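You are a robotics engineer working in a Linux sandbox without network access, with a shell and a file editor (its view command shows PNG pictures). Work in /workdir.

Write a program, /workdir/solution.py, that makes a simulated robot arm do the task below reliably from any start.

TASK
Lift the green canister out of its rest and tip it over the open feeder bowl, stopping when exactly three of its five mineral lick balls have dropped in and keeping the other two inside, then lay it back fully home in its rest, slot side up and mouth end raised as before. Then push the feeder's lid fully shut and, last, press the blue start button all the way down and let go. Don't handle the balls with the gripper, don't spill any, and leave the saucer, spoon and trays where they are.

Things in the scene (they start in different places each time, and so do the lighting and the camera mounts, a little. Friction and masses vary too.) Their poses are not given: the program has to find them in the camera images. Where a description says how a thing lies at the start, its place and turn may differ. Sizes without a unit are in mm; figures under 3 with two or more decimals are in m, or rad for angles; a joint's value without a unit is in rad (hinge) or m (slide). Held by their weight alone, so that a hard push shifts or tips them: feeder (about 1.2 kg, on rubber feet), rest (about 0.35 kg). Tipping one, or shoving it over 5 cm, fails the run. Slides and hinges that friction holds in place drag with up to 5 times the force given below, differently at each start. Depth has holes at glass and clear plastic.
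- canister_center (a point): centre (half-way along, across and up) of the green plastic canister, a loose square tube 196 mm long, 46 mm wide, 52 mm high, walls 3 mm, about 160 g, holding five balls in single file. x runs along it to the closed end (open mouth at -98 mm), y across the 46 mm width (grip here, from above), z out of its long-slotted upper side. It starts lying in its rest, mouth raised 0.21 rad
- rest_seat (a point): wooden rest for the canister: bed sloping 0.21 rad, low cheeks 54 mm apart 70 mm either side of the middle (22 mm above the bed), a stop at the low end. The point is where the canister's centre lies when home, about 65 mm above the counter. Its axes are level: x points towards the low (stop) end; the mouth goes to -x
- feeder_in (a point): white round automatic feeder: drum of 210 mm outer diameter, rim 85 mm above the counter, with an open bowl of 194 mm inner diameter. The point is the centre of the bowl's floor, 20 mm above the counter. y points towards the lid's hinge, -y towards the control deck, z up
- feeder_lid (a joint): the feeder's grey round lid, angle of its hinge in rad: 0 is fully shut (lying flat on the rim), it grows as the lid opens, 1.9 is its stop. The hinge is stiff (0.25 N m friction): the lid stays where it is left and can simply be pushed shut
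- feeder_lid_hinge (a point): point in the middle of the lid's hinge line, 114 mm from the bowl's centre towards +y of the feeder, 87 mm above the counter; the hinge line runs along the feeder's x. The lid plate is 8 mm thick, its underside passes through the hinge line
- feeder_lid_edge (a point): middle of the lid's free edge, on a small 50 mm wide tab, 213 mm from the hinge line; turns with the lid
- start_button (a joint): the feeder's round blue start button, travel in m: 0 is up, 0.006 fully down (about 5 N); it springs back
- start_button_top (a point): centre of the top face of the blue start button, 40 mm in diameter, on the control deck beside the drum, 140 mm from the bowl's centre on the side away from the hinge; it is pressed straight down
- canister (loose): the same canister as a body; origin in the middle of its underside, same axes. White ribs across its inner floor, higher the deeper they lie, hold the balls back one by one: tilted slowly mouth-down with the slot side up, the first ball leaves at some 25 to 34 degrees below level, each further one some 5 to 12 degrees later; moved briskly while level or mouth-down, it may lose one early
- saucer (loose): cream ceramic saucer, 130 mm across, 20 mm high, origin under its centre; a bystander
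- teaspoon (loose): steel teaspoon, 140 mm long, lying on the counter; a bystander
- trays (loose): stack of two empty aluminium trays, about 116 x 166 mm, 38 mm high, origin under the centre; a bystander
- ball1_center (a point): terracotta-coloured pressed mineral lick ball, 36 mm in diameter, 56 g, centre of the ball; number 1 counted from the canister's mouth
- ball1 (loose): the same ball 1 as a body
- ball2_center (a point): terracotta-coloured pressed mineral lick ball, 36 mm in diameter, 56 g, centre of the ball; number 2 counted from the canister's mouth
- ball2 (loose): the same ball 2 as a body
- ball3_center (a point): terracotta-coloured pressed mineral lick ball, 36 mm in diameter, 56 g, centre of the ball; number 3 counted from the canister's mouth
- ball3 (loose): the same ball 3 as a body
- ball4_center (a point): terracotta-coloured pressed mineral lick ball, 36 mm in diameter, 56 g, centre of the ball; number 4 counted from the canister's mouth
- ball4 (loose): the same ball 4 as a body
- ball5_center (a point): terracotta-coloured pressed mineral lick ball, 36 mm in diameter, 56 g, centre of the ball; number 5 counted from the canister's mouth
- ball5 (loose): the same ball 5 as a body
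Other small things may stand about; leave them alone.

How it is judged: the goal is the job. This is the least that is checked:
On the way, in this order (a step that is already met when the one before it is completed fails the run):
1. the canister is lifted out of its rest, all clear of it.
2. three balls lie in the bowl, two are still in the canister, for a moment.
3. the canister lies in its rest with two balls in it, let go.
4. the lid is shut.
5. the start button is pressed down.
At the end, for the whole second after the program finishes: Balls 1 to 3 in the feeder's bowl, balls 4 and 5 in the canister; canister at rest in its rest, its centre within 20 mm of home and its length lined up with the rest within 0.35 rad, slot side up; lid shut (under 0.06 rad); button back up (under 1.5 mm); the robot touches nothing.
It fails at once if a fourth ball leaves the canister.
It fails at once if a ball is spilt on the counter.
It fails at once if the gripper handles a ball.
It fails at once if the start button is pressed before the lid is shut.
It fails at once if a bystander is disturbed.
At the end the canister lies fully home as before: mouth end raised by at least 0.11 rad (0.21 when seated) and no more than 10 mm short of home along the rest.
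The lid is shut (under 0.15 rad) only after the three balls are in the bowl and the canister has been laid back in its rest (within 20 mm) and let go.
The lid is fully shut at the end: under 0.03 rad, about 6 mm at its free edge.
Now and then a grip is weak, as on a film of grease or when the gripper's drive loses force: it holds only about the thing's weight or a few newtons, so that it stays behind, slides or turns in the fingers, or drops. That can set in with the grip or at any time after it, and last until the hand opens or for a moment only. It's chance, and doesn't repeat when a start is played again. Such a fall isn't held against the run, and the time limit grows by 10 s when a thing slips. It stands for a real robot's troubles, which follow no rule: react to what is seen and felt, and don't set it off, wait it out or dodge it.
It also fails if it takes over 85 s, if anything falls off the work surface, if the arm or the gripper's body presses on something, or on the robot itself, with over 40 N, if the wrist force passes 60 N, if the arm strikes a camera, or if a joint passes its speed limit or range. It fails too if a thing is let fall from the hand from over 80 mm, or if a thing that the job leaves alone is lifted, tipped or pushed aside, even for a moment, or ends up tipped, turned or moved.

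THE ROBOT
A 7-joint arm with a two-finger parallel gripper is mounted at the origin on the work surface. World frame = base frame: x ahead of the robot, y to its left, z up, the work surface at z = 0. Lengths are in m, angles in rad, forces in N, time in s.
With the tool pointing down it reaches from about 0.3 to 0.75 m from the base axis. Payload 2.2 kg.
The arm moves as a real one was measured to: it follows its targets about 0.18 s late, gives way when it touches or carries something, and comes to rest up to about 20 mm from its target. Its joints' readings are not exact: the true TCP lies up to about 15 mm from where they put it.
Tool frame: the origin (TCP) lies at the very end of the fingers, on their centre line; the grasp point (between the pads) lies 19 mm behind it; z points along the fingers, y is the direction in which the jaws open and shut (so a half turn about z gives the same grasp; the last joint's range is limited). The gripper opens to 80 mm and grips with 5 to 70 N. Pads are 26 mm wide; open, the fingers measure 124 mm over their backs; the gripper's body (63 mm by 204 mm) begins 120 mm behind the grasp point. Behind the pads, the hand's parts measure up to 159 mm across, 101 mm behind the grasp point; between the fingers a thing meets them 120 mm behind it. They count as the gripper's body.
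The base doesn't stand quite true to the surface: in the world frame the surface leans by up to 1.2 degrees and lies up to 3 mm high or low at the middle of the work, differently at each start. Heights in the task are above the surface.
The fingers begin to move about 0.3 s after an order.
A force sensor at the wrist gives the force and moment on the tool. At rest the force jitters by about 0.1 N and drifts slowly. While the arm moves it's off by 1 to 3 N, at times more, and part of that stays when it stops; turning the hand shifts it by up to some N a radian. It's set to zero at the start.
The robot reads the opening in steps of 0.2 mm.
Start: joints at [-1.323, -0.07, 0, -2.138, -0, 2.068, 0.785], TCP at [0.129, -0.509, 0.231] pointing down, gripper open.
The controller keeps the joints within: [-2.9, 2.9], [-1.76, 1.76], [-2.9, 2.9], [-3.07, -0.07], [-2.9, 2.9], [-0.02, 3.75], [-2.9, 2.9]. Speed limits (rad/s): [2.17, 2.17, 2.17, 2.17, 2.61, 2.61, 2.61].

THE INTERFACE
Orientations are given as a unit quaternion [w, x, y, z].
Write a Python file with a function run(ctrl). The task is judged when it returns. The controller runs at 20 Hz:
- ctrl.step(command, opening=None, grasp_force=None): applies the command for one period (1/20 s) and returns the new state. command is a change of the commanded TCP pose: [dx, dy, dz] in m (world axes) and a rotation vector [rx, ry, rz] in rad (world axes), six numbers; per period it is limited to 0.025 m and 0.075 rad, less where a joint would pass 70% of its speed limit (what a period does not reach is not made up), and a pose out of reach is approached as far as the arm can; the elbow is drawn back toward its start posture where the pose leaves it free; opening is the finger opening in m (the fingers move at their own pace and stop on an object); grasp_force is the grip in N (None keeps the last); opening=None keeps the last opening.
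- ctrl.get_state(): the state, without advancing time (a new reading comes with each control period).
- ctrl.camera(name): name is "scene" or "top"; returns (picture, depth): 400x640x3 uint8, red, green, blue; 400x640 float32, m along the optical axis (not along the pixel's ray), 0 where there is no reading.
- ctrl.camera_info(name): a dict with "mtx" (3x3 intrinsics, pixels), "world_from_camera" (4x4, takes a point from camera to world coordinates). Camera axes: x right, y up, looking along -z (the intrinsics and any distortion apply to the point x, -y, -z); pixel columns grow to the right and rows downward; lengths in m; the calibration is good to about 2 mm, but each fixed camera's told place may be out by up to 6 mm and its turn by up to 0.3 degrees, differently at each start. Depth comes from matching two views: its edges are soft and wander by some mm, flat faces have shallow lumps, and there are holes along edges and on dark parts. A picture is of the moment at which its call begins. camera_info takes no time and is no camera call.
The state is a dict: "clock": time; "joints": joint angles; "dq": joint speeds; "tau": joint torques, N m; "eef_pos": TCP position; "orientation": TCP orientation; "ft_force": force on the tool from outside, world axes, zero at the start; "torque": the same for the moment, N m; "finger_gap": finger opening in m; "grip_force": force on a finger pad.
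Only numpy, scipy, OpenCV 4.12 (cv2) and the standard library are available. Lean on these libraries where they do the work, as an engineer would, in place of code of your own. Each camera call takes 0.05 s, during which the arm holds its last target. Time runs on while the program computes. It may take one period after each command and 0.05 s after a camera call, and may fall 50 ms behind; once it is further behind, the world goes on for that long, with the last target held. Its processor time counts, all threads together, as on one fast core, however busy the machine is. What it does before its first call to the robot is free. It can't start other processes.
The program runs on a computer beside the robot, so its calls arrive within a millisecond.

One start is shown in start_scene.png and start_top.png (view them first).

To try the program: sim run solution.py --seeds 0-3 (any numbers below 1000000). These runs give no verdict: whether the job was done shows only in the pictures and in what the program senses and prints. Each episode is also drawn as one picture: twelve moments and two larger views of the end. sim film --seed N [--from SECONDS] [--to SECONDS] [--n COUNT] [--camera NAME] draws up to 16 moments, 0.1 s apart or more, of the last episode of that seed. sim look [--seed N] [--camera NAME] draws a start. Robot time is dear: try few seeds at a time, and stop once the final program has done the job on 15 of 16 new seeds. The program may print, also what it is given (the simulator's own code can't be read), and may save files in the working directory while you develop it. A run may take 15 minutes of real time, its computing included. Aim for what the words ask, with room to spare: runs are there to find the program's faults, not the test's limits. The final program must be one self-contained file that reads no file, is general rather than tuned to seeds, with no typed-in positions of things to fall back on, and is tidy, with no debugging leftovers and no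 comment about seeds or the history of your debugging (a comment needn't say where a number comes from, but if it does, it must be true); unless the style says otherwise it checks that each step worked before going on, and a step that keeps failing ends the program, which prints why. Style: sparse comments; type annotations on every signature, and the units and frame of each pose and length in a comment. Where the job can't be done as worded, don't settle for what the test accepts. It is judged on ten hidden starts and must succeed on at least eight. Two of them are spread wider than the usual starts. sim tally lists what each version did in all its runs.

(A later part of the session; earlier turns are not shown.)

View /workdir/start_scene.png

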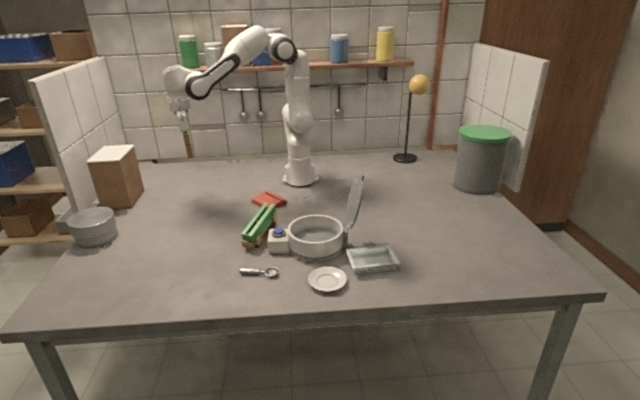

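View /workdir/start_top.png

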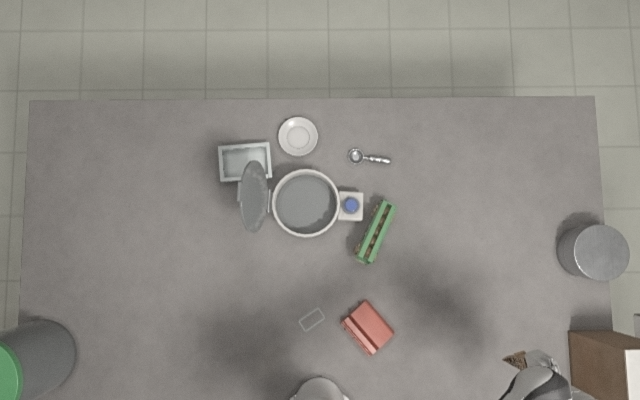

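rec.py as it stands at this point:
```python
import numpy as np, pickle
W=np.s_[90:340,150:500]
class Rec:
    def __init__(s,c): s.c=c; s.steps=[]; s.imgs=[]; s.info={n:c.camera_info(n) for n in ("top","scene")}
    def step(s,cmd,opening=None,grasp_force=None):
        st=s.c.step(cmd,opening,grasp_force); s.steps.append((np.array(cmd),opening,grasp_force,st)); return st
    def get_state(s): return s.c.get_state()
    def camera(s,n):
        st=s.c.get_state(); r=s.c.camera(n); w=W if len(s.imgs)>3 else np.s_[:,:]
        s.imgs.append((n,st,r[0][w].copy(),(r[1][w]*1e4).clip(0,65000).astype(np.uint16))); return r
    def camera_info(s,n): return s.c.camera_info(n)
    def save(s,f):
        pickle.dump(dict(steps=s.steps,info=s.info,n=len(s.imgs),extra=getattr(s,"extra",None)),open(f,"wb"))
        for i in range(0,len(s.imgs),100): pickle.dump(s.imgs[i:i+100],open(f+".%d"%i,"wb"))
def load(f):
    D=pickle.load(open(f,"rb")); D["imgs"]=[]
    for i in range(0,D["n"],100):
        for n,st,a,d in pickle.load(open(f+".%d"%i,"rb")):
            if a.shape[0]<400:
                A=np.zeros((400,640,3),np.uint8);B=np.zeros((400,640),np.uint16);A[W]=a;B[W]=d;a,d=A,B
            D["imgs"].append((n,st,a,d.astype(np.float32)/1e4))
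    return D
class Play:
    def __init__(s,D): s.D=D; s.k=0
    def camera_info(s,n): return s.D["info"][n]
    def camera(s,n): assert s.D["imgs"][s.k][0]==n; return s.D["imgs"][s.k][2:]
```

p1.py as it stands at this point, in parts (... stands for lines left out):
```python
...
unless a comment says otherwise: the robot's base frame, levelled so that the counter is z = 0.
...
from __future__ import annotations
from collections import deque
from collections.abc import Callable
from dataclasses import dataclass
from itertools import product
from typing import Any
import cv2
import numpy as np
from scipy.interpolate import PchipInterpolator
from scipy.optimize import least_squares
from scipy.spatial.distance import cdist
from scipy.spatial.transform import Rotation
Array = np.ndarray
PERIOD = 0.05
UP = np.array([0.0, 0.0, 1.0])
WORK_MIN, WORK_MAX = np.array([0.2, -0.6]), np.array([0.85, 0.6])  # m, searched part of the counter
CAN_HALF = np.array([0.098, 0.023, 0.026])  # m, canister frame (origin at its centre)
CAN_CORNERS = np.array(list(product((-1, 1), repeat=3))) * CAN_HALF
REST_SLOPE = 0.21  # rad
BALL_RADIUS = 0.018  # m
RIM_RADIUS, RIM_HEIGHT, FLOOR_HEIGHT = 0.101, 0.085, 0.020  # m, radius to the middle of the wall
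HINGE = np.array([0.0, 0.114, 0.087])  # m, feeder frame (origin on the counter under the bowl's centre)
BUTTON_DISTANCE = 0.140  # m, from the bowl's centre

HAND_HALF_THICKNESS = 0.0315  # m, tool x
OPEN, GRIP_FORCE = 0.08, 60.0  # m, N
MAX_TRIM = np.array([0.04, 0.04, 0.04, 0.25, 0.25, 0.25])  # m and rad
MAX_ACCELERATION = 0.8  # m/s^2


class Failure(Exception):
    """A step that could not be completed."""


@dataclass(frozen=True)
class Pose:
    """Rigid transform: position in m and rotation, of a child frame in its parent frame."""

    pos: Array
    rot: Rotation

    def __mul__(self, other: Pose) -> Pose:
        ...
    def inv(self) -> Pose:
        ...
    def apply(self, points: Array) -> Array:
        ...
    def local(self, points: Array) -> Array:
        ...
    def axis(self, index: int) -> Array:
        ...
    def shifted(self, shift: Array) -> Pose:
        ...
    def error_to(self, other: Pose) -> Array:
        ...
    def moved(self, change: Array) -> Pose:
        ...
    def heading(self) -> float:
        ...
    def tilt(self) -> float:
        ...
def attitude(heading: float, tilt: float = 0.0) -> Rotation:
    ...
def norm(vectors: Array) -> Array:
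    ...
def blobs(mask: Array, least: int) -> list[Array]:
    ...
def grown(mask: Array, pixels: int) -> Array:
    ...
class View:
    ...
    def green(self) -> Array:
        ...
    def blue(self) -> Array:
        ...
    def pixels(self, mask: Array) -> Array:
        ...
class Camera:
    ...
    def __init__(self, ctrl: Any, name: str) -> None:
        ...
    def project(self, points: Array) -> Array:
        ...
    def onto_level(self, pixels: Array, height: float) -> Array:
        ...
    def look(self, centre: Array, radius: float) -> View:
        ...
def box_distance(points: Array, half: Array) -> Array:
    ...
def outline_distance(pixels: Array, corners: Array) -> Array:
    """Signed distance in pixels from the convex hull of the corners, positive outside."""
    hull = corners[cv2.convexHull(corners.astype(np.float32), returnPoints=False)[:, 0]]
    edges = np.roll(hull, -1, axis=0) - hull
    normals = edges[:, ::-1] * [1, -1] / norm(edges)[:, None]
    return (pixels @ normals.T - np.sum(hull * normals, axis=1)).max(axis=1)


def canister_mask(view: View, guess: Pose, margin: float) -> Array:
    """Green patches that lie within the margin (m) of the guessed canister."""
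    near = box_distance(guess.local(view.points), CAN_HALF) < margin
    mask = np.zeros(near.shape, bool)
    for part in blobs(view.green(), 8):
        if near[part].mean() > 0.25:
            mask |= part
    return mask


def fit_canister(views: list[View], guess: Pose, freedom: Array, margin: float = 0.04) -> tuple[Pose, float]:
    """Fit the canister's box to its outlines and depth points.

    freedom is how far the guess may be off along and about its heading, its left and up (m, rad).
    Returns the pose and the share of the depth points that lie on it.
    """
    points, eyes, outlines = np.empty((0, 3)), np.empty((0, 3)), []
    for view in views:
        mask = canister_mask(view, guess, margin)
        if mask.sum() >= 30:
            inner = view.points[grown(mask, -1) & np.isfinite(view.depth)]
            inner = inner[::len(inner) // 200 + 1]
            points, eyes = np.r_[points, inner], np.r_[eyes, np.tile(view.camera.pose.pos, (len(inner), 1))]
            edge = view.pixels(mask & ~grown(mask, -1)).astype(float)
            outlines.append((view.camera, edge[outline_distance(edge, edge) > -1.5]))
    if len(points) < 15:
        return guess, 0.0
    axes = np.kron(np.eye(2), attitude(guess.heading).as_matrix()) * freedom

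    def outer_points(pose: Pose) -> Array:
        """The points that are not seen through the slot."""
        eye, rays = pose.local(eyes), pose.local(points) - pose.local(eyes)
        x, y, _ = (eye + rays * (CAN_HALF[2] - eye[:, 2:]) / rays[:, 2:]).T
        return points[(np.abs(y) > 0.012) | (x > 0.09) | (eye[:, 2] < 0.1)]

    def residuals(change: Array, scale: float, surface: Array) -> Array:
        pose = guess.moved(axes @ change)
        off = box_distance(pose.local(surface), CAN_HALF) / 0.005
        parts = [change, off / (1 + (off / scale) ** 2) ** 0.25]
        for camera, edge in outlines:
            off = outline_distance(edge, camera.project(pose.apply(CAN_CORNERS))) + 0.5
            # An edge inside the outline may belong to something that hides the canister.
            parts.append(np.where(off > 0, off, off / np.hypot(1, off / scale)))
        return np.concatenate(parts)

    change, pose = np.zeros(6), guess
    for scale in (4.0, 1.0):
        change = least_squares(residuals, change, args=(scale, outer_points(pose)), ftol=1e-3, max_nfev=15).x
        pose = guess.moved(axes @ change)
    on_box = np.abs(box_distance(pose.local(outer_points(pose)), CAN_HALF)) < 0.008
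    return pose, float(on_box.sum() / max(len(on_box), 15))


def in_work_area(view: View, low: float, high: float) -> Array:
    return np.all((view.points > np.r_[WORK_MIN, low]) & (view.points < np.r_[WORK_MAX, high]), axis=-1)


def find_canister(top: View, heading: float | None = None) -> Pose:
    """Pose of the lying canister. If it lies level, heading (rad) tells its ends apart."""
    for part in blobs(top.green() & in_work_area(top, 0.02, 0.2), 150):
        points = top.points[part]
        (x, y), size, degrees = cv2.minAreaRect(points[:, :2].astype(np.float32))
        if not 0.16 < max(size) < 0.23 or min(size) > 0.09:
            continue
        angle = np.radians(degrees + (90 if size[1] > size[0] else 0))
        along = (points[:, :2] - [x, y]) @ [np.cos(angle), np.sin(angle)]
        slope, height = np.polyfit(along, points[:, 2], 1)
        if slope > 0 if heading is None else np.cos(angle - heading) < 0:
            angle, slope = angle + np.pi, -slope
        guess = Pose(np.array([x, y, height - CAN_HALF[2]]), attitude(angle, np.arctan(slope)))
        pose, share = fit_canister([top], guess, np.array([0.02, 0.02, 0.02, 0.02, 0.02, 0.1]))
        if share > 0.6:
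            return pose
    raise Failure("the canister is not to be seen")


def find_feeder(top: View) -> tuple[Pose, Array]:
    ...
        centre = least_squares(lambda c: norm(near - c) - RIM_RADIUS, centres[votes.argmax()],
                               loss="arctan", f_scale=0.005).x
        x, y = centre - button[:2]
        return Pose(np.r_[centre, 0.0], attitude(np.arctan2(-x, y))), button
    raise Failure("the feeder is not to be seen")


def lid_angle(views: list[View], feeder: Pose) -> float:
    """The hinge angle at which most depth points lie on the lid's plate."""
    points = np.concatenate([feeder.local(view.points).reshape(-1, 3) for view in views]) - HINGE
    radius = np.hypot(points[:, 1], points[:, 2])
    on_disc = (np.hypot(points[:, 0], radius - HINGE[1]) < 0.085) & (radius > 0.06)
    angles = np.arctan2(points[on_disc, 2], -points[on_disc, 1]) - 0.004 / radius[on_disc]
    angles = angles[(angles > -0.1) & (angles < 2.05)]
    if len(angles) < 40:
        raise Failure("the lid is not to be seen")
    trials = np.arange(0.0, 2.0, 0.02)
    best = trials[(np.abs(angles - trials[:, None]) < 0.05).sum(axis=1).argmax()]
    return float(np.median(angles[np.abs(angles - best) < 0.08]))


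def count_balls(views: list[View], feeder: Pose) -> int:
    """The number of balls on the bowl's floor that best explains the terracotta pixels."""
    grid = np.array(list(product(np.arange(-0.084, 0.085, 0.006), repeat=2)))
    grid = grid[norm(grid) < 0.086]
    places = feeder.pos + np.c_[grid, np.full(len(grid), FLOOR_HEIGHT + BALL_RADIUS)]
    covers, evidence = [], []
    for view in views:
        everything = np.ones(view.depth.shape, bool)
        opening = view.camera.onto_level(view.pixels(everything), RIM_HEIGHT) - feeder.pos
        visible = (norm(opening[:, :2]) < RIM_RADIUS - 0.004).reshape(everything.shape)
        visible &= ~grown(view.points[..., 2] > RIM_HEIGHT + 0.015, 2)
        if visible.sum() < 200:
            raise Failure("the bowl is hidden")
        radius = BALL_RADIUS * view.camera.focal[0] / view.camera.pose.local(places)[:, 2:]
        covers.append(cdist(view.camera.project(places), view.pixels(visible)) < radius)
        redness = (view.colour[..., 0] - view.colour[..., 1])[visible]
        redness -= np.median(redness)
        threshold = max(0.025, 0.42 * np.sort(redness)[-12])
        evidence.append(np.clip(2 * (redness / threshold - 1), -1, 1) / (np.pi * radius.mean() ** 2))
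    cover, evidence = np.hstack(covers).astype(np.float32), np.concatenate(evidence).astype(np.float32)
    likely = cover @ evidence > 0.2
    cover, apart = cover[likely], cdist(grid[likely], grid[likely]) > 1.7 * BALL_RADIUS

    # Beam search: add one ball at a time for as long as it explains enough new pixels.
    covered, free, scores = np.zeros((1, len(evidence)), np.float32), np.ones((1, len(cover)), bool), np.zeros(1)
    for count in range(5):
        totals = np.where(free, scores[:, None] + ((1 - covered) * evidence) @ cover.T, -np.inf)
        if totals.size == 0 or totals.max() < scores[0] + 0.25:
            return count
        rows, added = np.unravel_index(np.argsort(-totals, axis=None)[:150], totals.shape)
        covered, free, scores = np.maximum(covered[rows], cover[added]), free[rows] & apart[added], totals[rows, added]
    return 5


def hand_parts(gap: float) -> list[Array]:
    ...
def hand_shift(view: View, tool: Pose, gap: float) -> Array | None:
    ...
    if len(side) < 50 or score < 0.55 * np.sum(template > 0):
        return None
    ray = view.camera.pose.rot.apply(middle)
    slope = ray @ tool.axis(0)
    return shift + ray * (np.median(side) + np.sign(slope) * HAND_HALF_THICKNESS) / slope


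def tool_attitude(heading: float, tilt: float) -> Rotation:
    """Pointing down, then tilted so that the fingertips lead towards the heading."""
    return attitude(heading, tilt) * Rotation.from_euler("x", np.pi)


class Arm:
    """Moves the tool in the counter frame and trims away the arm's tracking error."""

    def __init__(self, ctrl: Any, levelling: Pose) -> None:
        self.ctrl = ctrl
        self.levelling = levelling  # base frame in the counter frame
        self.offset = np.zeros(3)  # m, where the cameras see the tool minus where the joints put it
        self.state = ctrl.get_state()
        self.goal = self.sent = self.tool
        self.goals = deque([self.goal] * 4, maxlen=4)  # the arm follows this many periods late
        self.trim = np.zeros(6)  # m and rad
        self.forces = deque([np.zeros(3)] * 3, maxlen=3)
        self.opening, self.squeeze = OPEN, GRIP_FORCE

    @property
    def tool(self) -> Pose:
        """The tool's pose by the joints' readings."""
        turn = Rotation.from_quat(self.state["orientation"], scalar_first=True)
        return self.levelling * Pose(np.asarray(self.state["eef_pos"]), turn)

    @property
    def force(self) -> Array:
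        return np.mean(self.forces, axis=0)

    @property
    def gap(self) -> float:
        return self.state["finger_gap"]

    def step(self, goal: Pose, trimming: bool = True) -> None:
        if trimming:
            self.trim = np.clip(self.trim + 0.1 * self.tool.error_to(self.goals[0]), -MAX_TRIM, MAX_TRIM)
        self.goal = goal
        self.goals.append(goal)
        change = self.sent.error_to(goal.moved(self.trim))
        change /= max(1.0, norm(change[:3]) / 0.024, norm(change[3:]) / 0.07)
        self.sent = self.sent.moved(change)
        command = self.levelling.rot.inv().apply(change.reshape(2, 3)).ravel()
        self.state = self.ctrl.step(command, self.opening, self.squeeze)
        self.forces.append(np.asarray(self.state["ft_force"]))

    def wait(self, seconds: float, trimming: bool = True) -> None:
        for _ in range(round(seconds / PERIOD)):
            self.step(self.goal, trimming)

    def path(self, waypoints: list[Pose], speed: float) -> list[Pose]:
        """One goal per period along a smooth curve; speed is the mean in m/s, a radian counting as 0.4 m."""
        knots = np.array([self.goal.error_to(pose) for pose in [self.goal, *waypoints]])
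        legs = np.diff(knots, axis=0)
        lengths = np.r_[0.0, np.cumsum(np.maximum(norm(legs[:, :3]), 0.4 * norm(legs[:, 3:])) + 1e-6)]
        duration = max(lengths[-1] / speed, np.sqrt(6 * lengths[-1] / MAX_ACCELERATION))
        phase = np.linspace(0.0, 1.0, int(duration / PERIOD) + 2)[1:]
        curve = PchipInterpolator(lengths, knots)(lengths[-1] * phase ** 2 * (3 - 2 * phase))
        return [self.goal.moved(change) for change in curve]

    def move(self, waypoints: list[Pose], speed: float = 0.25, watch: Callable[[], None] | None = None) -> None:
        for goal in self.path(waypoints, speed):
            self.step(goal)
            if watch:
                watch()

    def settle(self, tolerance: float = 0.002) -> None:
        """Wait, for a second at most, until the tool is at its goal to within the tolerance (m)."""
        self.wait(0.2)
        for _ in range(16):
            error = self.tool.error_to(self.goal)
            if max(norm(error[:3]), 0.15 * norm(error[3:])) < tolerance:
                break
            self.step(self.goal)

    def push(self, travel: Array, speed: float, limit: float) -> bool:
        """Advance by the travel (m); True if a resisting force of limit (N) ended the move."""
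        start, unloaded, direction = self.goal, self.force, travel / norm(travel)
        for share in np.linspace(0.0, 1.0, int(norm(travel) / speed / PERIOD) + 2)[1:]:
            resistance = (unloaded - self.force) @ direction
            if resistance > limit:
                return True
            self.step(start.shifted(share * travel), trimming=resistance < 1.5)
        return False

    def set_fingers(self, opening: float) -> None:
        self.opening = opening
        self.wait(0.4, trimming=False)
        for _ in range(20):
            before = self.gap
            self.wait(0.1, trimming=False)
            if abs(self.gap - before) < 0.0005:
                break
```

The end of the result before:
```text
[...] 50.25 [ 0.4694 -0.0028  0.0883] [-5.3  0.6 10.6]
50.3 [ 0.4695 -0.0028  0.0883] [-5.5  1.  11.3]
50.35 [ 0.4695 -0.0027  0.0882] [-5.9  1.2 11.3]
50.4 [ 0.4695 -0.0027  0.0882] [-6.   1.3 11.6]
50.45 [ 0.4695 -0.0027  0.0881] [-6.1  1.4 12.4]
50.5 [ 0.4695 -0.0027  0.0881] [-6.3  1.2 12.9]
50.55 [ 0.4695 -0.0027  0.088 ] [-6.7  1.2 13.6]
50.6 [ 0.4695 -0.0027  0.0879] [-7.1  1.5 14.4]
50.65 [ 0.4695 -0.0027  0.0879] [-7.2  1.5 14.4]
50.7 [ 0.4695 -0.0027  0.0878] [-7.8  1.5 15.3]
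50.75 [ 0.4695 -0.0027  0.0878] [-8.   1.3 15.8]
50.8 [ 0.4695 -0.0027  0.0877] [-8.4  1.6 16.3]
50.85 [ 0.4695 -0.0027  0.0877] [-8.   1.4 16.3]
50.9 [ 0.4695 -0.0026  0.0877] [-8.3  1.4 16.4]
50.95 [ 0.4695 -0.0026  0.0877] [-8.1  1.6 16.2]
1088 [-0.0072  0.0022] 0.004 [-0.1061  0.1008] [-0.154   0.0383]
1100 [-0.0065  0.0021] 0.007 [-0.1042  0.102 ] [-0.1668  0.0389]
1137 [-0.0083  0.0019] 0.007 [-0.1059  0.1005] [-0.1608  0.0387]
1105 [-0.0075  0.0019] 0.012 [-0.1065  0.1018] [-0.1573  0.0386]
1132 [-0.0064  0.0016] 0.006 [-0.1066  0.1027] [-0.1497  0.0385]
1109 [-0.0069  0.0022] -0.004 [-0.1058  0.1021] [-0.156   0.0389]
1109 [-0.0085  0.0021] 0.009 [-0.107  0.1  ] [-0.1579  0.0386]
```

```bash
cd /workdir; python3 - <<'E'
s=open("p1.py").read()
head=s[:s.index("PERIOD = ")]
mid=s[s.index("@dataclass(frozen=True)"):s.index("def find_canister")]
count=s[s.index("def lid_angle"):s.index("def tool_attitude")]
consts='''PERIOD = 0.05  # s
UP = np.array([0.0, 0.0, 1.0])
WORK_MIN, WORK_MAX = np.array([0.2, -0.6]), np.array([0.85, 0.6])  # m, the searched part of the counter

CAN_HALF = np.array([0.098, 0.023, 0.026])  # m, canister frame (origin at its centre)
CAN_CORNERS = np.array(list(product((-1, 1), repeat=3))) * CAN_HALF  # m, canister frame
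CAN_LIP = CAN_HALF * [-1, 0, -1]  # m, canister frame: lower edge of the mouth
CAN_HEEL = CAN_HALF * [1, 0, -1]  # m, canister frame: lower edge of the closed end
SEAT_HEIGHT, SEAT_TILT = 0.065, -0.21  # m, rad: the canister at home
CHEEK_HEIGHT = 0.022  # m above the rest's bed
BALL_RADIUS = 0.018  # m
BALLS_WANTED = 3

RIM_RADIUS = 0.101  # m, to the middle of the bowl's wall
RIM_HEIGHT, FLOOR_HEIGHT = 0.085, 0.020  # m above the counter
HINGE = np.array([0.0, 0.114, 0.087])  # m, feeder frame (origin on the counter under the bowl's centre)
LID_LENGTH = 0.213  # m from the hinge
BUTTON_DISTANCE = 0.140  # m from the bowl's centre

SHOULDER = np.array([0.0, 0.0, 0.333])  # m
WRIST = np.array([0.0, 0.0, -0.312])  # m, tool frame
REACH = 0.76  # m from shoulder to wrist, with the elbow still bent
HAND_HALF_THICKNESS, PAD_HALF_WIDTH = 0.0315, 0.013  # m along the tool's x
OPEN = 0.08  # m
GRIP_FORCE, COLLISION_FORCE = 60.0, 25.0  # N
MAX_ACCELERATION = 0.8  # m/s^2

CARRY_HEIGHT = 0.115  # m, of the carried canister's lowest corner
POUR_START, POUR_END = 0.36, 1.12  # rad, mouth below level


class Failure(Exception):
    """A step could not be completed."""


class Slipped(Exception):
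    """The canister is still between the fingers, but not held firmly."""


class Lost(Exception):
    """The canister is not between the fingers."""


'''
find='''def find_canister(top: View, heading: float | None = None) -> Pose | None:
    """Pose of the lying canister. Its mouth is the higher end, unless a rough heading (rad) is given."""
    for part in blobs(top.green() & in_work_area(top, 0.02, 0.2), 150):
        points = top.points[part]
        (x, y), size, degrees = cv2.minAreaRect(points[:, :2].astype(np.float32))
        if not 0.16 < max(size) < 0.23 or min(size) > 0.09:
            continue
        angle = np.radians(degrees + (90 if size[1] > size[0] else 0))
        along = (points[:, :2] - [x, y]) @ [np.cos(angle), np.sin(angle)]
        slope, height = np.polyfit(along, points[:, 2], 1)
        backwards = slope > 0 if heading is None else np.cos(angle - heading) < 0
        if backwards:
            angle, slope = angle + np.pi, -slope
        guess = Pose(np.array([x, y, height - CAN_HALF[2]]), attitude(angle, np.arctan(slope)))
        pose, share = fit_canister([top], guess, np.array([0.02, 0.02, 0.02, 0.004, 0.05, 0.1]))
        if share > 0.6:
            return Pose(pose.pos, attitude(pose.heading, pose.tilt))
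    return None


def slot_is_up(top: View, canister: Pose) -> bool:
    """Whether the middle of the upper side lies deeper, or is less green, than the strips beside it."""
    x, y, z = np.moveaxis(canister.local(top.points), -1, 0)
    upper = (np.abs(x) < 0.08) & (z > -0.02)
    middle, beside = upper & (np.abs(y) < 0.005), upper & (np.abs(np.abs(y) - 0.014) < 0.003) & (z > 0.015)
    green = top.green()
    return bool(z[beside].mean() - z[middle].mean() > 0.002 or green[beside].mean() - green[middle].mean() > 0.2)


def seat_at(place: Array, heading: float) -> Pose:
    """The canister's pose at home in a rest standing at that place (m) and heading (rad)."""
    return Pose(np.r_[place[:2], SEAT_HEIGHT], attitude(heading, SEAT_TILT))


def find_seat(top: View, guess: Pose) -> Pose | None:
    """The canister's home, from a view of the empty rest near the guess; None if it is partly hidden."""
    frame = Pose(guess.pos * [1, 1, 0], attitude(guess.heading))
    local = frame.local(top.points)
    for part in blobs(np.all((local > [-0.17, -0.09, 0.017]) & (local < [0.17, 0.09, 0.09]), axis=-1), 700):
        points = local[part][:, :2]
        mean = points.mean(axis=0)
        axis = np.linalg.svd(points - mean, full_matrices=False)[2][0]
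        axis *= np.sign(axis[0])
        first, last = np.percentile((points - mean) @ axis, [1, 99])
        width = np.ptp(np.percentile((points - mean) @ [-axis[1], axis[0]], [1, 99]))
        hidden = (grown(part, 3) & (local[..., 2] > 0.12)).any()
        if 0.195 < last - first < 0.22 and width < 0.09 and not hidden:
            middle = frame.apply(np.r_[mean + axis * (first + last) / 2, 0.0])
            return seat_at(middle, guess.heading + np.arctan2(axis[1], axis[0]))
    return None


def find_buttons(top: View) -> list[Array]:
    """Centres (m) of the blue patches that could be the start button's top."""
    parts = blobs(top.blue() & in_work_area(top, 0.06, 0.11), 60)
    return [top.camera.onto_level(top.pixels(part), np.percentile(top.points[part, 2], 60)).mean(axis=0)
            for part in parts]


def find_feeder(top: View) -> tuple[Pose, Array]:
    """The open feeder's pose and the centre of its button's top (m)."""
    band = top.points[in_work_area(top, RIM_HEIGHT - 0.015, RIM_HEIGHT + 0.01)][:, :2]
    angles = np.linspace(0, 2 * np.pi, 120, endpoint=False)
    for button in find_buttons(top):
        near = band[norm(band - button[:2]) < BUTTON_DISTANCE + RIM_RADIUS + 0.02]
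        centres = button[:2] + BUTTON_DISTANCE * np.c_[np.cos(angles), np.sin(angles)]
        votes = (np.abs(cdist(centres, near) - RIM_RADIUS) < 0.007).sum(axis=1)
        if votes.max() > 150:
            centre = least_squares(lambda c: norm(near - c) - RIM_RADIUS, centres[votes.argmax()],
                                   loss="arctan", f_scale=0.005).x
            x, y = centre - button[:2]
            return Pose(np.r_[centre, 0.0], attitude(np.arctan2(-x, y))), button
    raise Failure("the feeder is not to be seen")


'''
rest='''def tool_attitude(heading: float, tilt: float) -> Rotation:
    """Pointing down, then tilted so that the fingertips lead towards the heading (both rad)."""
    return attitude(heading, tilt) * Rotation.from_euler("x", np.pi)


def overreach(tool: Pose) -> float:
    """How far (m) the tool pose is beyond the arm's comfortable reach; negative if within it."""
    return float(norm(tool.apply(WRIST) - SHOULDER) - REACH)


def within_reach(tool: Pose) -> Pose:
    """The tool pose, drawn towards the base if need be."""
    wrist = tool.apply(WRIST) * [1, 1, 0]
    return tool.shifted(-1.1 * max(overreach(tool), 0.0) * wrist / norm(wrist))


def raised(canister: Pose) -> Pose:
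    """The canister pose, lifted if need be to clear the feeder and the rest."""
    return canister.shifted(UP * max(CARRY_HEIGHT - canister.apply(CAN_CORNERS)[:, 2].min(), 0.0))


def turned_about(pose: Pose, point: Array, angle: float) -> Pose:
    """The pose tilted by the angle (rad) about its own y axis through the point (m, its own frame)."""
    turn = attitude(0.0, angle)
    return pose * Pose(point - turn.apply(point), turn)


def span(change: Array) -> Array:
    """Size of a pose change in m, a radian counting as 0.4 m."""
    return np.maximum(norm(change[..., :3]), 0.4 * norm(change[..., 3:]))


class Arm:
    """Moves the tool in the counter frame and trims away the arm's tracking error."""

    def __init__(self, ctrl: Any, levelling: Pose) -> None:
        self.ctrl = ctrl
        self.base = levelling  # the base frame, placed so that the tool is where the cameras see it
        self.state = ctrl.get_state()
        self.goal = self.sent = self.tool
        self.goals = deque([self.goal] * 4, maxlen=4)  # the arm follows this many periods late
        self.trim = np.zeros(6)  # m and rad, added to the goal
        self.forces = deque([np.zeros(3)] * 3, maxlen=3)  # N, base frame
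        self.opening = OPEN  # m
        self.watch: Callable[[], None] | None = None  # called after every period

    @property
    def tool(self) -> Pose:
        turn = Rotation.from_quat(self.state["orientation"], scalar_first=True)
        return self.base * Pose(np.asarray(self.state["eef_pos"]), turn)

    @property
    def force(self) -> Array:
        return np.mean(self.forces, axis=0)

    @property
    def gap(self) -> float:
        return self.state["finger_gap"]

    def recalibrate(self, shift: Array) -> None:
        """Take the tool to be that much (m) further on than thought, without moving it."""
        self.base, self.goal, self.sent = (pose.shifted(shift) for pose in (self.base, self.goal, self.sent))
        self.goals.extend([self.goal] * 4)

    def step(self, goal: Pose, trimming: bool = True) -> None:
        missed = round((self.ctrl.get_state()["clock"] - self.state["clock"]) / PERIOD)
        if trimming:
            speed = span(self.goals[0].error_to(self.goal)) / (3 * PERIOD)
            self.trim += 0.12 / (1 + (speed / 0.06) ** 2) * self.tool.error_to(self.goals[0])
        self.goals.extend([self.goal] * missed + [goal])
        self.goal = goal
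        change = self.sent.error_to(goal.moved(self.trim))
        change /= max(1.0, norm(change[:3]) / 0.024, norm(change[3:]) / 0.07)
        self.sent = self.sent.moved(change)
        command = self.base.rot.inv().apply(change.reshape(2, 3)).ravel()
        self.state = self.ctrl.step(command, self.opening, GRIP_FORCE)
        self.forces.append(np.asarray(self.state["ft_force"]))
        if self.watch:
            self.watch()

    def wait(self, seconds: float, trimming: bool = True) -> None:
        for _ in range(round(seconds / PERIOD)):
            self.step(self.goal, trimming)

    def relax(self) -> None:
        """Stop pressing: make the present pose the goal."""
        self.goals.extend([self.tool] * 4)
        self.step(self.tool, trimming=False)

    def guarded_move(self, waypoints: list[Pose], speed: float, limit: float) -> bool:
        """Follow a smooth curve at a mean speed (m/s); False if a force change of limit (N) stopped it."""
        start, unloaded = self.goal, self.force
        knots = np.array([start.error_to(pose) for pose in [start, *waypoints]])
        lengths = np.r_[0.0, np.cumsum(span(np.diff(knots, axis=0)) + 1e-6)]
        duration = max(lengths[-1] / speed, np.sqrt(6 * lengths[-1] / MAX_ACCELERATION))
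        phase = np.linspace(0.0, 1.0, int(duration / PERIOD) + 2)[1:]
        for change in PchipInterpolator(lengths, knots)(lengths[-1] * phase ** 2 * (3 - 2 * phase)):
            self.step(start.moved(change))
            if norm(self.force - unloaded) > limit:
                self.relax()
                return False
        return True

    def move(self, waypoints: list[Pose], speed: float = 0.25) -> None:
        if not self.guarded_move(waypoints, speed, COLLISION_FORCE):
            raise Failure("the arm ran into something")

    def settle(self, tolerance: float = 0.002) -> None:
        """Wait, for little over a second at most, until the tool is at its goal to within the tolerance (m)."""
        self.wait(0.25)
        for _ in range(20):
            error = self.tool.error_to(self.goal)
            if max(norm(error[:3]), 0.15 * norm(error[3:])) < tolerance:
                break
            self.step(self.goal)

    def push(self, travel: Array, speed: float, limit: float, unloaded: Array | None = None) -> float | None:
        """Advance by the travel (m) at the speed (m/s) until the resistance reaches the limit (N).

        Returns how far (m) the obstacle gave way after the first touch, or None if the limit wasn't reached.
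        """
        start, direction = self.goal, travel / norm(travel)
        unloaded = self.force if unloaded is None else unloaded
        last_free = self.tool.pos
        for share in np.linspace(0.0, 1.0, int(norm(travel) / speed / PERIOD) + 2)[1:]:
            resistance = (unloaded - self.force) @ direction
            if resistance > limit:
                return float((self.tool.pos - last_free) @ direction)
            if resistance < 1.5:
                last_free = self.tool.pos
            self.step(start.shifted(share * travel), trimming=resistance < 1.5)
        return None

    def set_fingers(self, opening: float) -> None:
        """Order an opening (m) and wait until the fingers stand still."""
        self.opening = opening
        self.wait(0.4, trimming=False)
        for _ in range(20):
            before = self.gap
            self.wait(0.1, trimming=False)
            if abs(self.gap - before) < 0.0005:
                break


class Job:
    """The steps of the task and what is known about the scene."""

    def __init__(self, ctrl: Any) -> None:
        self.top, self.scene = Camera(ctrl, "top"), Camera(ctrl, "scene")
        self.arm = Arm(ctrl, self.top.levelling)
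        self.parked = self.arm.tool
        view = self.overview()
        self.feeder, self.button = find_feeder(view)
        canister = find_canister(view)
        if canister is None:
            raise Failure("the canister is not to be seen")
        self.seat = seat_at(canister.pos, canister.heading)
        self.align_cameras()
        self.lid = lid_angle([view, self.scene.look(self.feeder.pos + 0.15 * UP, 0.3)], self.feeder)  # rad
        self.grip = self.choose_grip()  # the tool in the canister's frame, as planned
        self.held = self.grip  # the same, as last seen
        self.poured = 0
        self.safe_tilt = POUR_START  # rad, up to which no further ball is expected

    def report(self, message: str) -> None:
        print(f"{self.arm.state['clock']:5.1f} s  {message}")

    def overview(self) -> View:
        return self.top.look(np.r_[(WORK_MIN + WORK_MAX) / 2, 0.0], 0.6)

    def align_cameras(self) -> None:
        """Shift the scene camera so that it sees the canister where the top camera does."""
        views = [self.scene.look(self.seat.pos, 0.16) for _ in range(2)]
        seen, share = fit_canister(views, self.seat, np.array([0.02, 0.02, 0.001, 0.004, 0.004, 0.004]))
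        if share < 0.4:
            raise Failure("the two cameras disagree about the canister")
        self.scene.pose = self.scene.pose.shifted((self.seat.pos - seen.pos) * [1, 1, 0])

    def calibrate_hand(self) -> bool:
        """Correct the joints' idea of the tool's position by the scene camera."""
        tool = self.arm.tool
        shifts = [hand_shift(self.scene.look(tool.pos - 0.1 * tool.axis(2), 0.2), tool, self.arm.gap) for _ in range(2)]
        shifts = [shift for shift in shifts if shift is not None]
        if shifts:
            self.arm.recalibrate(np.mean(shifts, axis=0))
        return bool(shifts)

    def pouring(self, tilt: float) -> Pose:
        """The canister's pose with its lip over the bowl, lying along the hinge and clear of the lid."""
        aside = 0.022 + np.clip(LID_LENGTH * np.cos(self.lid), 0.0, 0.03)
        lip = self.feeder * Pose(np.array([0.01, -aside, RIM_HEIGHT + 0.018]), attitude(0.0, tilt))
        return lip * Pose(-CAN_LIP, Rotation.identity())

    def choose_grip(self) -> Pose:
        """Lean the hand to the closed end as far as reach allows: that spares the wrist in a steep pour."""
        for lean in np.linspace(0.3, 0.0, 7):
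            turn = tool_attitude(0.0, -lean)
            # A little to the mouth's side of the balance point, so that a slip turns the mouth up.
            grip = Pose(np.array([-0.002, 0.0, 0.0]) + turn.apply(0.016 * UP), turn)
            if all(overreach(pose * grip) < 0 for pose in (raised(self.seat), self.pouring(POUR_START))):
                break
        return grip

    @property
    def canister(self) -> Pose:
        """Where the held canister is taken to be."""
        return self.arm.tool * self.held.inv()

    @property
    def droop(self) -> float:
        """How far (rad) the closed end has sunk by turning in the fingers."""
        return max(float((self.held.rot * self.grip.rot.inv()).as_rotvec()[1] * -1), 0.0)

    def carry(self, waypoints: list[Pose], speed: float) -> None:
        """Take the canister through the poses; those on the way may be drawn into reach."""
        tools = [pose * self.held for pose in waypoints]
        self.arm.move([*map(within_reach, tools[:-1]), tools[-1]], speed)

    def watch_loss(self) -> None:
        if self.arm.gap < 0.034:
            raise Lost("the canister left the fingers")

    def watch_grip(self) -> None:
        self.watch_loss()
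        if self.arm.state["grip_force"] < GRIP_FORCE / 3:
            raise Slipped("the grip lost its force")

    def has_shifted(self, seen: Pose) -> bool:
        change = self.canister.error_to(seen)
        return bool(norm(change[:3]) > 0.022 or norm(change[3:]) > 0.16)

    def see_held(self) -> bool:
        """Measure the canister's place in the hand; True if it has shifted there."""
        expected = self.canister
        views = [camera.look(expected.pos, 0.2) for camera in (self.scene, self.top)]
        seen, share = fit_canister(views, expected, FREE_IN_HAND)
        if share < 0.8:
            guesses = [turned_about(expected, np.zeros(3), angle) for angle in (-1.4, -0.9, -0.45, 0.45)]
            fits = [fit_canister(views, guess, FREE_IN_HAND) for guess in guesses]
            seen, share = max([(seen, share + 0.1), *fits], key=lambda fit: fit[1])
        if share < 0.5:
            return False
        shifted = self.has_shifted(seen)
        if not shifted:
            seen, _ = fit_canister(views, expected, FIRM_IN_HAND)
        self.held = seen.inv() * self.arm.tool
        return shifted

    def pick_up(self, lying: Pose) -> None:
        arm, grasp = self.arm, lying * self.grip
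        arm.opening = OPEN
        hover = within_reach(Pose(grasp.pos + 0.11 * UP, tool_attitude(lying.heading, -0.05)))
        arm.move([Pose(arm.goal.pos * 0.3 + hover.pos * 0.7 + 0.03 * UP, hover.rot), hover], 0.3)
        arm.settle(0.006)
        if not self.calibrate_hand():
            raise Lost("the hand is not to be seen")
        if not arm.guarded_move([grasp.shifted(-0.06 * grasp.axis(2)), grasp], 0.15, 10.0):
            raise Lost("the fingers met something on the way down")
        arm.settle()
        arm.set_fingers(0.0)
        if not 0.04 < arm.gap < 0.05 or arm.state["grip_force"] < GRIP_FORCE / 3:
            raise Lost("the fingers got no firm hold")
        self.held = self.grip
        arm.watch = self.watch_grip
        arm.move([grasp.shifted(0.04 * lying.axis(2))], 0.08)
        arm.wait(0.3)
        if self.see_held():
            raise Slipped("the canister shifted as it was lifted")
        self.report("canister lifted")

    def look_at_rest(self) -> None:
        self.seat = find_seat(self.top.look(self.seat.pos, 0.2), self.seat) or self.seat

    def go_to_bowl(self) -> None:
        here = self.canister
        self.carry([raised(Pose(here.pos, attitude(here.heading, -0.12))), raised(self.pouring(0.05)),
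                    self.pouring(POUR_START)], 0.18)
        self.arm.settle(0.005)
        self.look_at_rest()
        if self.see_held():
            raise Slipped("the canister shifted on the way to the bowl")
        self.carry([self.pouring(self.safe_tilt)], 0.06)

    def pour(self) -> None:
        """Tilt slowly, counting each ball that comes into view, until the last one wanted has dropped."""
        tilt, centre = self.safe_tilt, self.feeder.pos + 0.12 * UP
        counts: deque[int] = deque(maxlen=5)
        shifts: deque[bool] = deque(maxlen=3)
        in_view = None
        while tilt < POUR_END:
            view = self.scene.look(centre, 0.2)
            counts.append(count_balls([view], self.feeder))
            # Balls may roll behind the near wall, so arrivals are counted rather than balls in view.
            in_view = min(counts[-1], self.poured) if in_view is None else min(in_view, max(counts))
            steady = min(list(counts)[-2:])
            if steady > in_view:
                if steady > self.poured or tilt > self.safe_tilt + 0.04:
                    self.poured, self.safe_tilt = max(self.poured + 1, steady), tilt
                    self.report(f"ball {self.poured} dropped at {np.degrees(tilt):.0f} degrees")
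                in_view = steady
            if self.poured >= BALLS_WANTED:
                return

            seen, share = fit_canister([view], self.canister, FREE_IN_HAND)
            shifts.append(self.has_shifted(seen) or 0 < share < 0.4)
            if sum(shifts) == shifts.maxlen:
                self.see_held()
                raise Slipped("the canister shifted while pouring")
            if counts[-1] <= in_view and not shifts[-1]:
                tilt += 2 * PERIOD * (0.04 if self.poured == BALLS_WANTED - 1 else 0.05)  # rad/s
            self.arm.step(self.pouring(tilt) * self.held)
        raise Failure("too few balls came out at the steepest tilt")

    def landing(self, droop: float) -> Pose:
        """The canister with its heel on the bed, a little short of the stop, and its mouth up by droop (rad)."""
        short = 0.008 + CHEEK_HEIGHT * np.tan(min(droop, 1.1))
        return turned_about(self.seat.shifted(-short * self.seat.axis(0)), CAN_HEEL, -droop)

    def go_to_rest(self) -> None:
        self.arm.watch = self.watch_loss
        here = self.arm.goal * self.held.inv()
        hover = self.landing(self.droop).shifted(0.035 * self.seat.axis(2))
        waypoints = [hover]
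        if norm((hover.pos - here.pos)[:2]) > 0.06:
            level = Pose(here.pos, attitude(here.heading, min(here.tilt, 0.05 - self.droop)))
            waypoints = [raised(level), raised(hover), hover]
        self.carry(waypoints, 0.2)
        self.arm.settle(0.004)

    def count_in_bowl(self) -> None:
        """Recount from above, which shows the whole bowl once the arm is over the rest."""
        counts = [count_balls([camera.look(self.feeder.pos + 0.06 * UP, 0.13) for camera in (self.top, self.scene)],
                              self.feeder) for _ in range(3)]
        self.poured = int(np.median(counts))
        self.report(f"{self.poured} balls in the bowl")
        if self.poured > BALLS_WANTED:
            raise Failure("too many balls dropped")

    def lay_down(self) -> None:
        arm, normal = self.arm, self.seat.axis(2)
        for aside in (0.0, 0.005, -0.005):  # m, canister frame y
            self.see_held()
            droop, offset = self.droop, aside * self.seat.axis(1)
            self.carry([self.landing(droop).shifted(offset + 0.028 * normal)], 0.1)
            arm.settle()
            arm.push(-0.045 * normal, 0.022, 2.5)
            arm.relax()
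            height = (self.canister.pos - self.landing(droop).pos) @ normal  # m
            if height < 0.011:
                break
            arm.move([arm.goal.shifted(0.015 * normal)])
            arm.settle()
        else:
            raise Failure("the canister does not go into its rest")
        offset = offset + (height + 0.001) * normal
        if droop > 0.05:
            arc = [self.landing(angle).shifted(offset) * self.held for angle in np.linspace(droop, 0.0, 8)]
            arm.guarded_move(arc, 0.12, 12.0)
            arm.settle(0.004)
        arm.push(0.016 * self.seat.axis(0), 0.018, 4.0)
        arm.wait(0.2, trimming=False)
        arm.relax()
        self.report("canister laid down")

    def let_go(self) -> None:
        self.arm.watch = None
        self.arm.set_fingers(OPEN)

    def withdraw_and_find_canister(self, heading: float) -> Pose:
        """Clear the top camera's view; heading (rad) is the canister's when last known."""
        arm = self.arm
        over_feeder = Pose(self.feeder.apply(np.array([0.0, 0.03, 0.35])), self.lid_attitude())
        for lookout in (within_reach(over_feeder), self.parked):
            arm.move([within_reach(Pose(arm.goal.pos + 0.08 * UP, arm.goal.rot)), lookout], 0.3)
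            arm.wait(0.1)
            view = self.overview()
            lying = find_canister(view, heading)
            if lying is not None:
                if not slot_is_up(view, lying):
                    raise Failure("the canister has rolled off its underside")
                return lying
        raise Failure("the canister is not to be seen")

    def is_home(self, lying: Pose) -> bool:
        along, aside, height = self.seat.local(lying.pos)
        return bool(-0.006 < along < 0.015 and abs(aside) < 0.012 and abs(height) < 0.007
                    and norm(self.seat.error_to(lying)[3:]) < 0.08)

    def fill_bowl(self) -> None:
        """With the canister in hand: pour what is missing and bring it back over the rest."""
        for _ in range(3):
            self.arm.watch = self.watch_grip
            self.go_to_bowl()
            self.pour()
            self.go_to_rest()
            self.count_in_bowl()
            if self.poured == BALLS_WANTED:
                return
        raise Failure("the balls could not be counted")

    def serve_balls(self) -> None:
        """Pour and put the canister home, taking a fresh grip whenever one gives way."""
        lying = self.seat
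        for _ in range(4):
            try:
                try:
                    self.pick_up(lying)
                    if self.poured < BALLS_WANTED:
                        self.fill_bowl()
                    else:
                        self.carry([raised(self.canister), raised(self.pouring(SEAT_TILT / 2)).shifted(
                            -0.08 * self.feeder.axis(0))], 0.2)
                        self.look_at_rest()
                        self.go_to_rest()
                except Slipped as trouble:
                    self.report(str(trouble))
                    self.go_to_rest()
                    self.count_in_bowl()
                self.lay_down()
            except Lost as trouble:
                self.report(str(trouble))
                self.arm.watch = None
                self.arm.relax()
            heading = self.canister.heading
            self.let_go()
            lying = self.withdraw_and_find_canister(heading)
            if self.poured == BALLS_WANTED and self.is_home(lying):
                self.report("canister home")
                return
        raise Failure("the canister could not be emptied and put home")

    def on_lid(self, angle: float, above: float = 0.0) -> Array:
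        """The point (m) where the fingertips push the lid at that angle (rad), lifted off it by above (m)."""
        along, normal = np.array([0, -np.cos(angle), np.sin(angle)]), np.array([0, np.sin(angle), np.cos(angle)])
        return self.feeder.apply(HINGE + 0.175 * along + above * normal)

    def behind_lid(self) -> list[Array]:
        """Two points (m): above the lid's edge on its far side, and from there down to its back."""
        behind = self.on_lid(self.lid, 0.075)
        edge_height = HINGE[2] + LID_LENGTH * np.sin(self.lid)
        return [np.r_[behind[:2], max(edge_height + 0.04, behind[2])], behind]

    def lid_attitude(self) -> Rotation:
        """The most upright hand that reaches over the lid."""
        turns = [tool_attitude(self.feeder.heading, tilt) for tilt in np.linspace(0.15, 0.7, 12)]
        return next((turn for turn in turns if overreach(Pose(self.behind_lid()[0], turn)) < 0), turns[-1])

    def shut_lid(self) -> None:
        arm = self.arm
        arm.opening = 0.0
        for _ in range(3):
            turn, points = self.lid_attitude(), self.behind_lid()
            over = np.r_[arm.goal.pos[:2], max(arm.goal.pos[2], points[0][2])]
            arm.move([Pose(point, turn) for point in (over, *points)], 0.25)
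            arm.settle(0.008)
            unloaded = arm.force
            angles = np.linspace(max(self.lid - 0.05, 0.21), 0.2, 12)
            arm.guarded_move([Pose(self.on_lid(angle), turn) for angle in angles], 0.09, 18.0)
            pressed = arm.push(-0.065 * UP, 0.02, 13.0, unloaded) is not None
            arm.wait(0.2, trimming=False)
            arm.move([arm.tool.shifted(0.045 * UP)], 0.15)
            self.lid = lid_angle([self.scene.look(self.feeder.pos + 0.15 * UP, 0.3)], self.feeder)
            if pressed and self.lid < 0.1:
                self.report("lid shut")
                return
        raise Failure("the lid does not shut")

    def press_button(self) -> None:
        arm, turn = self.arm, tool_attitude(self.feeder.heading, 0.15)
        # The tilted fingertips touch with their near corner first.
        aim = 0.5 * PAD_HALF_WIDTH * self.feeder.axis(0)
        for _ in range(3):
            hover = Pose(self.button + aim + 0.065 * UP, turn)
            arm.move([hover])
            arm.settle(0.006)
            self.calibrate_hand()
            arm.move([hover.shifted(-0.048 * UP)], 0.1)
            arm.settle()
            give = arm.push(-0.05 * UP, 0.015, 11.0)
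            arm.wait(0.3, trimming=False)
            arm.move([hover], 0.15)
            if give is not None and give > 0.003:
                arm.wait(0.3)
                self.report(f"button pressed, {1000 * give:.0f} mm of travel felt")
                return
            arm.move([hover.shifted(0.1 * UP), self.parked], 0.35)
            buttons = [button for button in find_buttons(self.overview()) if norm(button - self.button) < 0.06]
            self.button = buttons[0] if buttons else self.button
            arm.move([hover.shifted(0.1 * UP)], 0.35)
        raise Failure("the button does not go down")


def run(ctrl: Any) -> None:
    try:
        job = Job(ctrl)
        job.serve_balls()
        job.shut_lid()
        job.press_button()
    except Failure as reason:
        print(f"Stopped: {reason}.")
'''
consts=consts.replace("\n\n\nclass Failure",'''
# How far (m, rad) the held canister may be from where it is expected; see fit_canister.
FREE_IN_HAND = np.array([0.02, 0.02, 0.02, 0.006, 0.2, 0.008])
FIRM_IN_HAND = np.array([0.02, 0.02, 0.02, 0.004, 0.004, 0.006])


class Failure''')
mid=mid.replace("guess: Pose, freedom: Array, margin: float = 0.04)","guess: Pose, freedom: Array)").replace("canister_mask(view, guess, margin)","canister_mask(view, guess)").replace("def canister_mask(view: View, guess: Pose, margin: float)","def canister_mask(view: View, guess: Pose)").replace("Green patches that lie within the margin (m) of the guessed canister.","Green patches that lie near the guessed canister.").replace("CAN_HALF) < margin","CAN_HALF) < 0.07")
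count=count.replace("redness -= np.median(redness)","redness -= np.percentile(redness, 25)").replace("scores[0] + 0.25","scores[0] + 0.2")
open("solution.py","w").write(head+consts+mid+find+count+rest)
E
cat > dev.py <<'E'
import sys; sys.path.insert(0,"/workdir")
import numpy as np, solution as S
from rec import Rec
np.set_printoptions(precision=4,suppress=True,linewidth=200)
def wrap(cls,name,after):
    f=getattr(cls,name)
    def g(*a,**k):
        r=f(*a,**k); after(r,*a); return r
    setattr(cls,name,g)
mm=lambda v: np.round(np.asarray(v)*1000).astype(int)
def run(c,fault=None):
    c=Rec(c); c.extra=[]; tag="%d"%(c.info["top"]["world_from_camera"][0,3]*1e6); T=lambda: round(c.get_state()["clock"],1)
    if fault: fault(c,S)
    wrap(S.Job,"__init__",lambda r,j,*a: print(tag,"seat",mm(j.seat.pos[:2]),round(j.seat.heading,2),"feeder",mm(j.feeder.pos[:2]),round(j.feeder.heading,2),"lid",round(j.lid,2),"lean",round(-j.grip.tilt,2)))
    wrap(S.Arm,"recalibrate",lambda r,a,s: print("   cal",mm(s)))
    wrap(S.Job,"see_held",lambda r,j: print("   held",T(),r,mm(j.grip.inv().error_to(j.held.inv()))))
    wrap(S,"find_seat",lambda r,v,g: print("   seat",None if r is None else mm(g.error_to(r))))
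    wrap(S.Job,"is_home",lambda r,j,l: print("   home",mm(j.seat.local(l.pos)),mm(j.seat.error_to(l)[3:])))
    wrap(S.Arm,"push",lambda r,a,*k: print("   push",T(),r and round(r,4),a.force.round(1),mm(a.tool.pos)))
    wrap(S,"count_balls",lambda r,*a: c.extra.append((T(),r)))
    wrap(S,"lid_angle",lambda r,*a: print("   lid",round(r,3)))
    try: S.run(c)
    finally:
        print("   counts","".join(str(n) for t,n in c.extra))
        q=np.array([s[3]["joints"] for s in c.steps]); print("   qmin",q.min(0).round(2),"qmax",q.max(0).round(2))
        c.save("data/r_%s.pkl"%tag)
E
sim run dev.py --seeds 4-7
```

```text
seed 4: ran (53.75 s)
  peaks (forces smoothed over 0.04 s; joint_speed as a share of its limit): {'wrist_N': 16.29, 'joint_speed': 0.46}
  printed:
       lid 1.726
    488988 seat [ 478 -155] 0.05 feeder [470 136] -0.18 lid 1.73 lean 0.3
       cal [-14   4  -6]
       held 7.8 False [ 6 -5 -2  1 -3 -5]
      7.7 s  canister lifted
       seat [ 0  1  0  0  0 18]
       held 10.7 False [ 0 -2 11 -1 -6 -5]
     14.8 s  ball 1 dropped at 31 degrees
     17.8 s  ball 2 dropped at 39 degrees
     21.1 s  ball 3 dropped at 47 degrees
     24.6 s  3 balls in the bowl
       held 25.1 False [ 6 -3 -1  4 -6 -6]
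       push 26.7 0.0001 [1.4 0.2 1.5] [ 456 -158   77]
       held 27.8 False [ 6 -4 -2  6 -7 -8]
       push 29.4 -0.0001 [ 1.  -0.4  0.6] [ 457 -155   78]
       held 31.1 False [ 5 -4 -2  7 -7 -7]
       push 33.8 0.0003 [ 1.4  0.8 -0. ] [ 456 -165   56]
       push 34.8 None [-0.6  0.9  2.1] [ 465 -164   54]
     35.0 s  canister laid down
       home [ 4 -4  1] [  2 -25   4]
     37.9 s  canister home
       push 45.1 0.0258 [-1.6  2.1 12.7] [459  77 102]
       lid 0.054
     46.0 s  lid shut
       cal [-2  1  0]
       push 51.0 0.0068 [-4.7  0.1 11.2] [453  -2  83]
     52.5 s  button pressed, 7 mm of travel felt
       counts 000000000000000000000000000000000000111111111111111111111111111111222222222222222222222222222222222233333
       qmin [-1.32 -0.23 -0.14 -2.63 -0.54  1.54  0.02] qmax [ 0.43  0.61  0.38 -1.57  0.07  2.83  1.67]
seed 5: ran (48.4 s)
  peaks (forces smoothed over 0.04 s; joint_speed as a share of its limit): {'wrist_N': 16.47, 'joint_speed': 0.48}
  printed:
       lid 1.586
    482218 seat [ 478 -151] -0.47 feeder [621 200] -0.08 lid 1.59 lean 0.3
       cal [-15   3  -2]
       held 6.8 False [  1 -15  -2   2  -2   1]
      6.7 s  canister lifted
       seat [ 3  8  0  0  0 12]
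       held 10.1 False [ -2 -12  12   2  -6   0]
     13.9 s  ball 1 dropped at 30 degrees
     17.1 s  ball 2 dropped at 39 degrees
     20.1 s  ball 3 dropped at 46 degrees
     24.2 s  3 balls in the bowl
       held 24.6 False [  4 -13  -1   3  -6   3]
       push 27.6 0.0015 [ 1.6 -1.3  3.8] [ 454 -145   57]
       push 28.6 None [-1.  -0.3  1.6] [ 462 -149   55]
     28.8 s  canister laid down
       home [ 2 -1  1] [-10 -21   4]
     31.9 s  canister home
       push 39.0 0.0231 [-4.9 -0.3 12.9] [613 139 105]
       lid 0.051
     40.0 s  lid shut
       cal [-2  2 -7]
       push 45.7 0.0067 [-5.3 -1.4 10.6] [612  61  78]
     47.1 s  button pressed, 7 mm of travel felt
       counts 00000000000000000000000000000000001111111111111111111111111111111222222222222222222222222222222233333
       qmin [-1.32 -0.22 -0.12 -2.34 -0.35  1.54  0.51] qmax [ 0.48  0.77  0.39 -1.13  0.12  2.77  1.55]
seed 6: ran (33.04 s, 0.09 s of it while the program computed)
  peaks (forces smoothed over 0.04 s; joint_speed as a share of its limit): {'wrist_N': 6.12, 'joint_speed': 0.63}
  printed:
       lid 1.819
    528343 seat [ 519 -352] -0.06 feeder [437 232] -0.05 lid 1.82 lean 0.3
       cal [-8  2 -2]
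       held 7.5 False [  4  -5  -3  -4  -2 -11]
      7.5 s  canister lifted
       seat [ 0  2  0  0  0 30]
       held 12.0 False [ -9  -1   6  -6  -5 -10]
     16.1 s  ball 1 dropped at 31 degrees
     19.1 s  ball 2 dropped at 39 degrees
     26.1 s  ball 3 dropped at 55 degrees
     31.4 s  5 balls in the bowl
    Stopped: too many balls dropped.
       counts 000000000000000000000000000000000000111111111111111111111111111111221111111111111111111111111111111121111111111111111111111111111111111122555
       qmin [-1.32 -0.28 -0.24 -2.66 -0.9   1.28  0.06] qmax [ 0.41  1.11  0.31 -0.66  0.1   2.9   2.08]
seed 7: ran (56.55 s)
  peaks (forces smoothed over 0.04 s; joint_speed as a share of its limit): {'wrist_N': 17.62, 'joint_speed': 0.46}
  printed:
       lid 1.655
    455874 seat [ 450 -332] 0.03 feeder [420 265] -0.12 lid 1.65 lean 0.3
       cal [-8  3 -1]
       held 7.7 False [ 6 -3  0  4 -1  6]
      7.5 s  canister lifted
       seat [  1   3   0   0   0 -15]
       held 12.2 False [-5  0 10  3 -9 10]
     16.4 s  ball 1 dropped at 32 degrees
     19.3 s  ball 2 dropped at 40 degrees
     22.5 s  ball 3 dropped at 47 degrees
     27.5 s  3 balls in the bowl
       held 27.9 False [ 8  0  2  3 -9  5]
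       push 29.6 0.001 [-0.3  1.  -0.4] [ 428 -328   77]
       held 30.6 False [  6  -2   1   4 -11   1]
       push 32.2 0.0002 [-0.5  0.5  0.2] [ 432 -326   78]
       held 34.0 False [  7  -3   0   6 -10   2]
       push 36.8 -0.0 [-1.   1.   0.2] [ 428 -338   56]
       push 37.7 None [-1.9  0.8  0.7] [ 438 -338   54]
     38.0 s  canister laid down
       home [ 3 -5 -1] [ 0 10 24]
     41.5 s  canister home
       push 48.5 0.0264 [-5.3  2.  13.4] [410 205 102]
       lid 0.064
     49.4 s  lid shut
       cal [-4  1  2]
       push 53.9 0.006 [-6.7 -0.9 10.9] [411 126  85]
     55.2 s  button pressed, 6 mm of travel felt
       counts 00000000000000000000000000000000000000111111111111111111111111111112222222222222222222222222222222233333
       qmin [-1.32 -0.34 -0.29 -2.75 -0.67  1.55 -0.12] qmax [ 0.57  0.69  0.5  -1.45  0.13  2.73  1.99]
seed 4 drawn, picture: /workdir/pics/film_16_4.png
seed 5 drawn, picture: /workdir/pics/film_16_5.png
seed 6 drawn, picture: /workdir/pics/film_16_6.png
seed 7 drawn, picture: /workdir/pics/film_16_7.png
4 run
```

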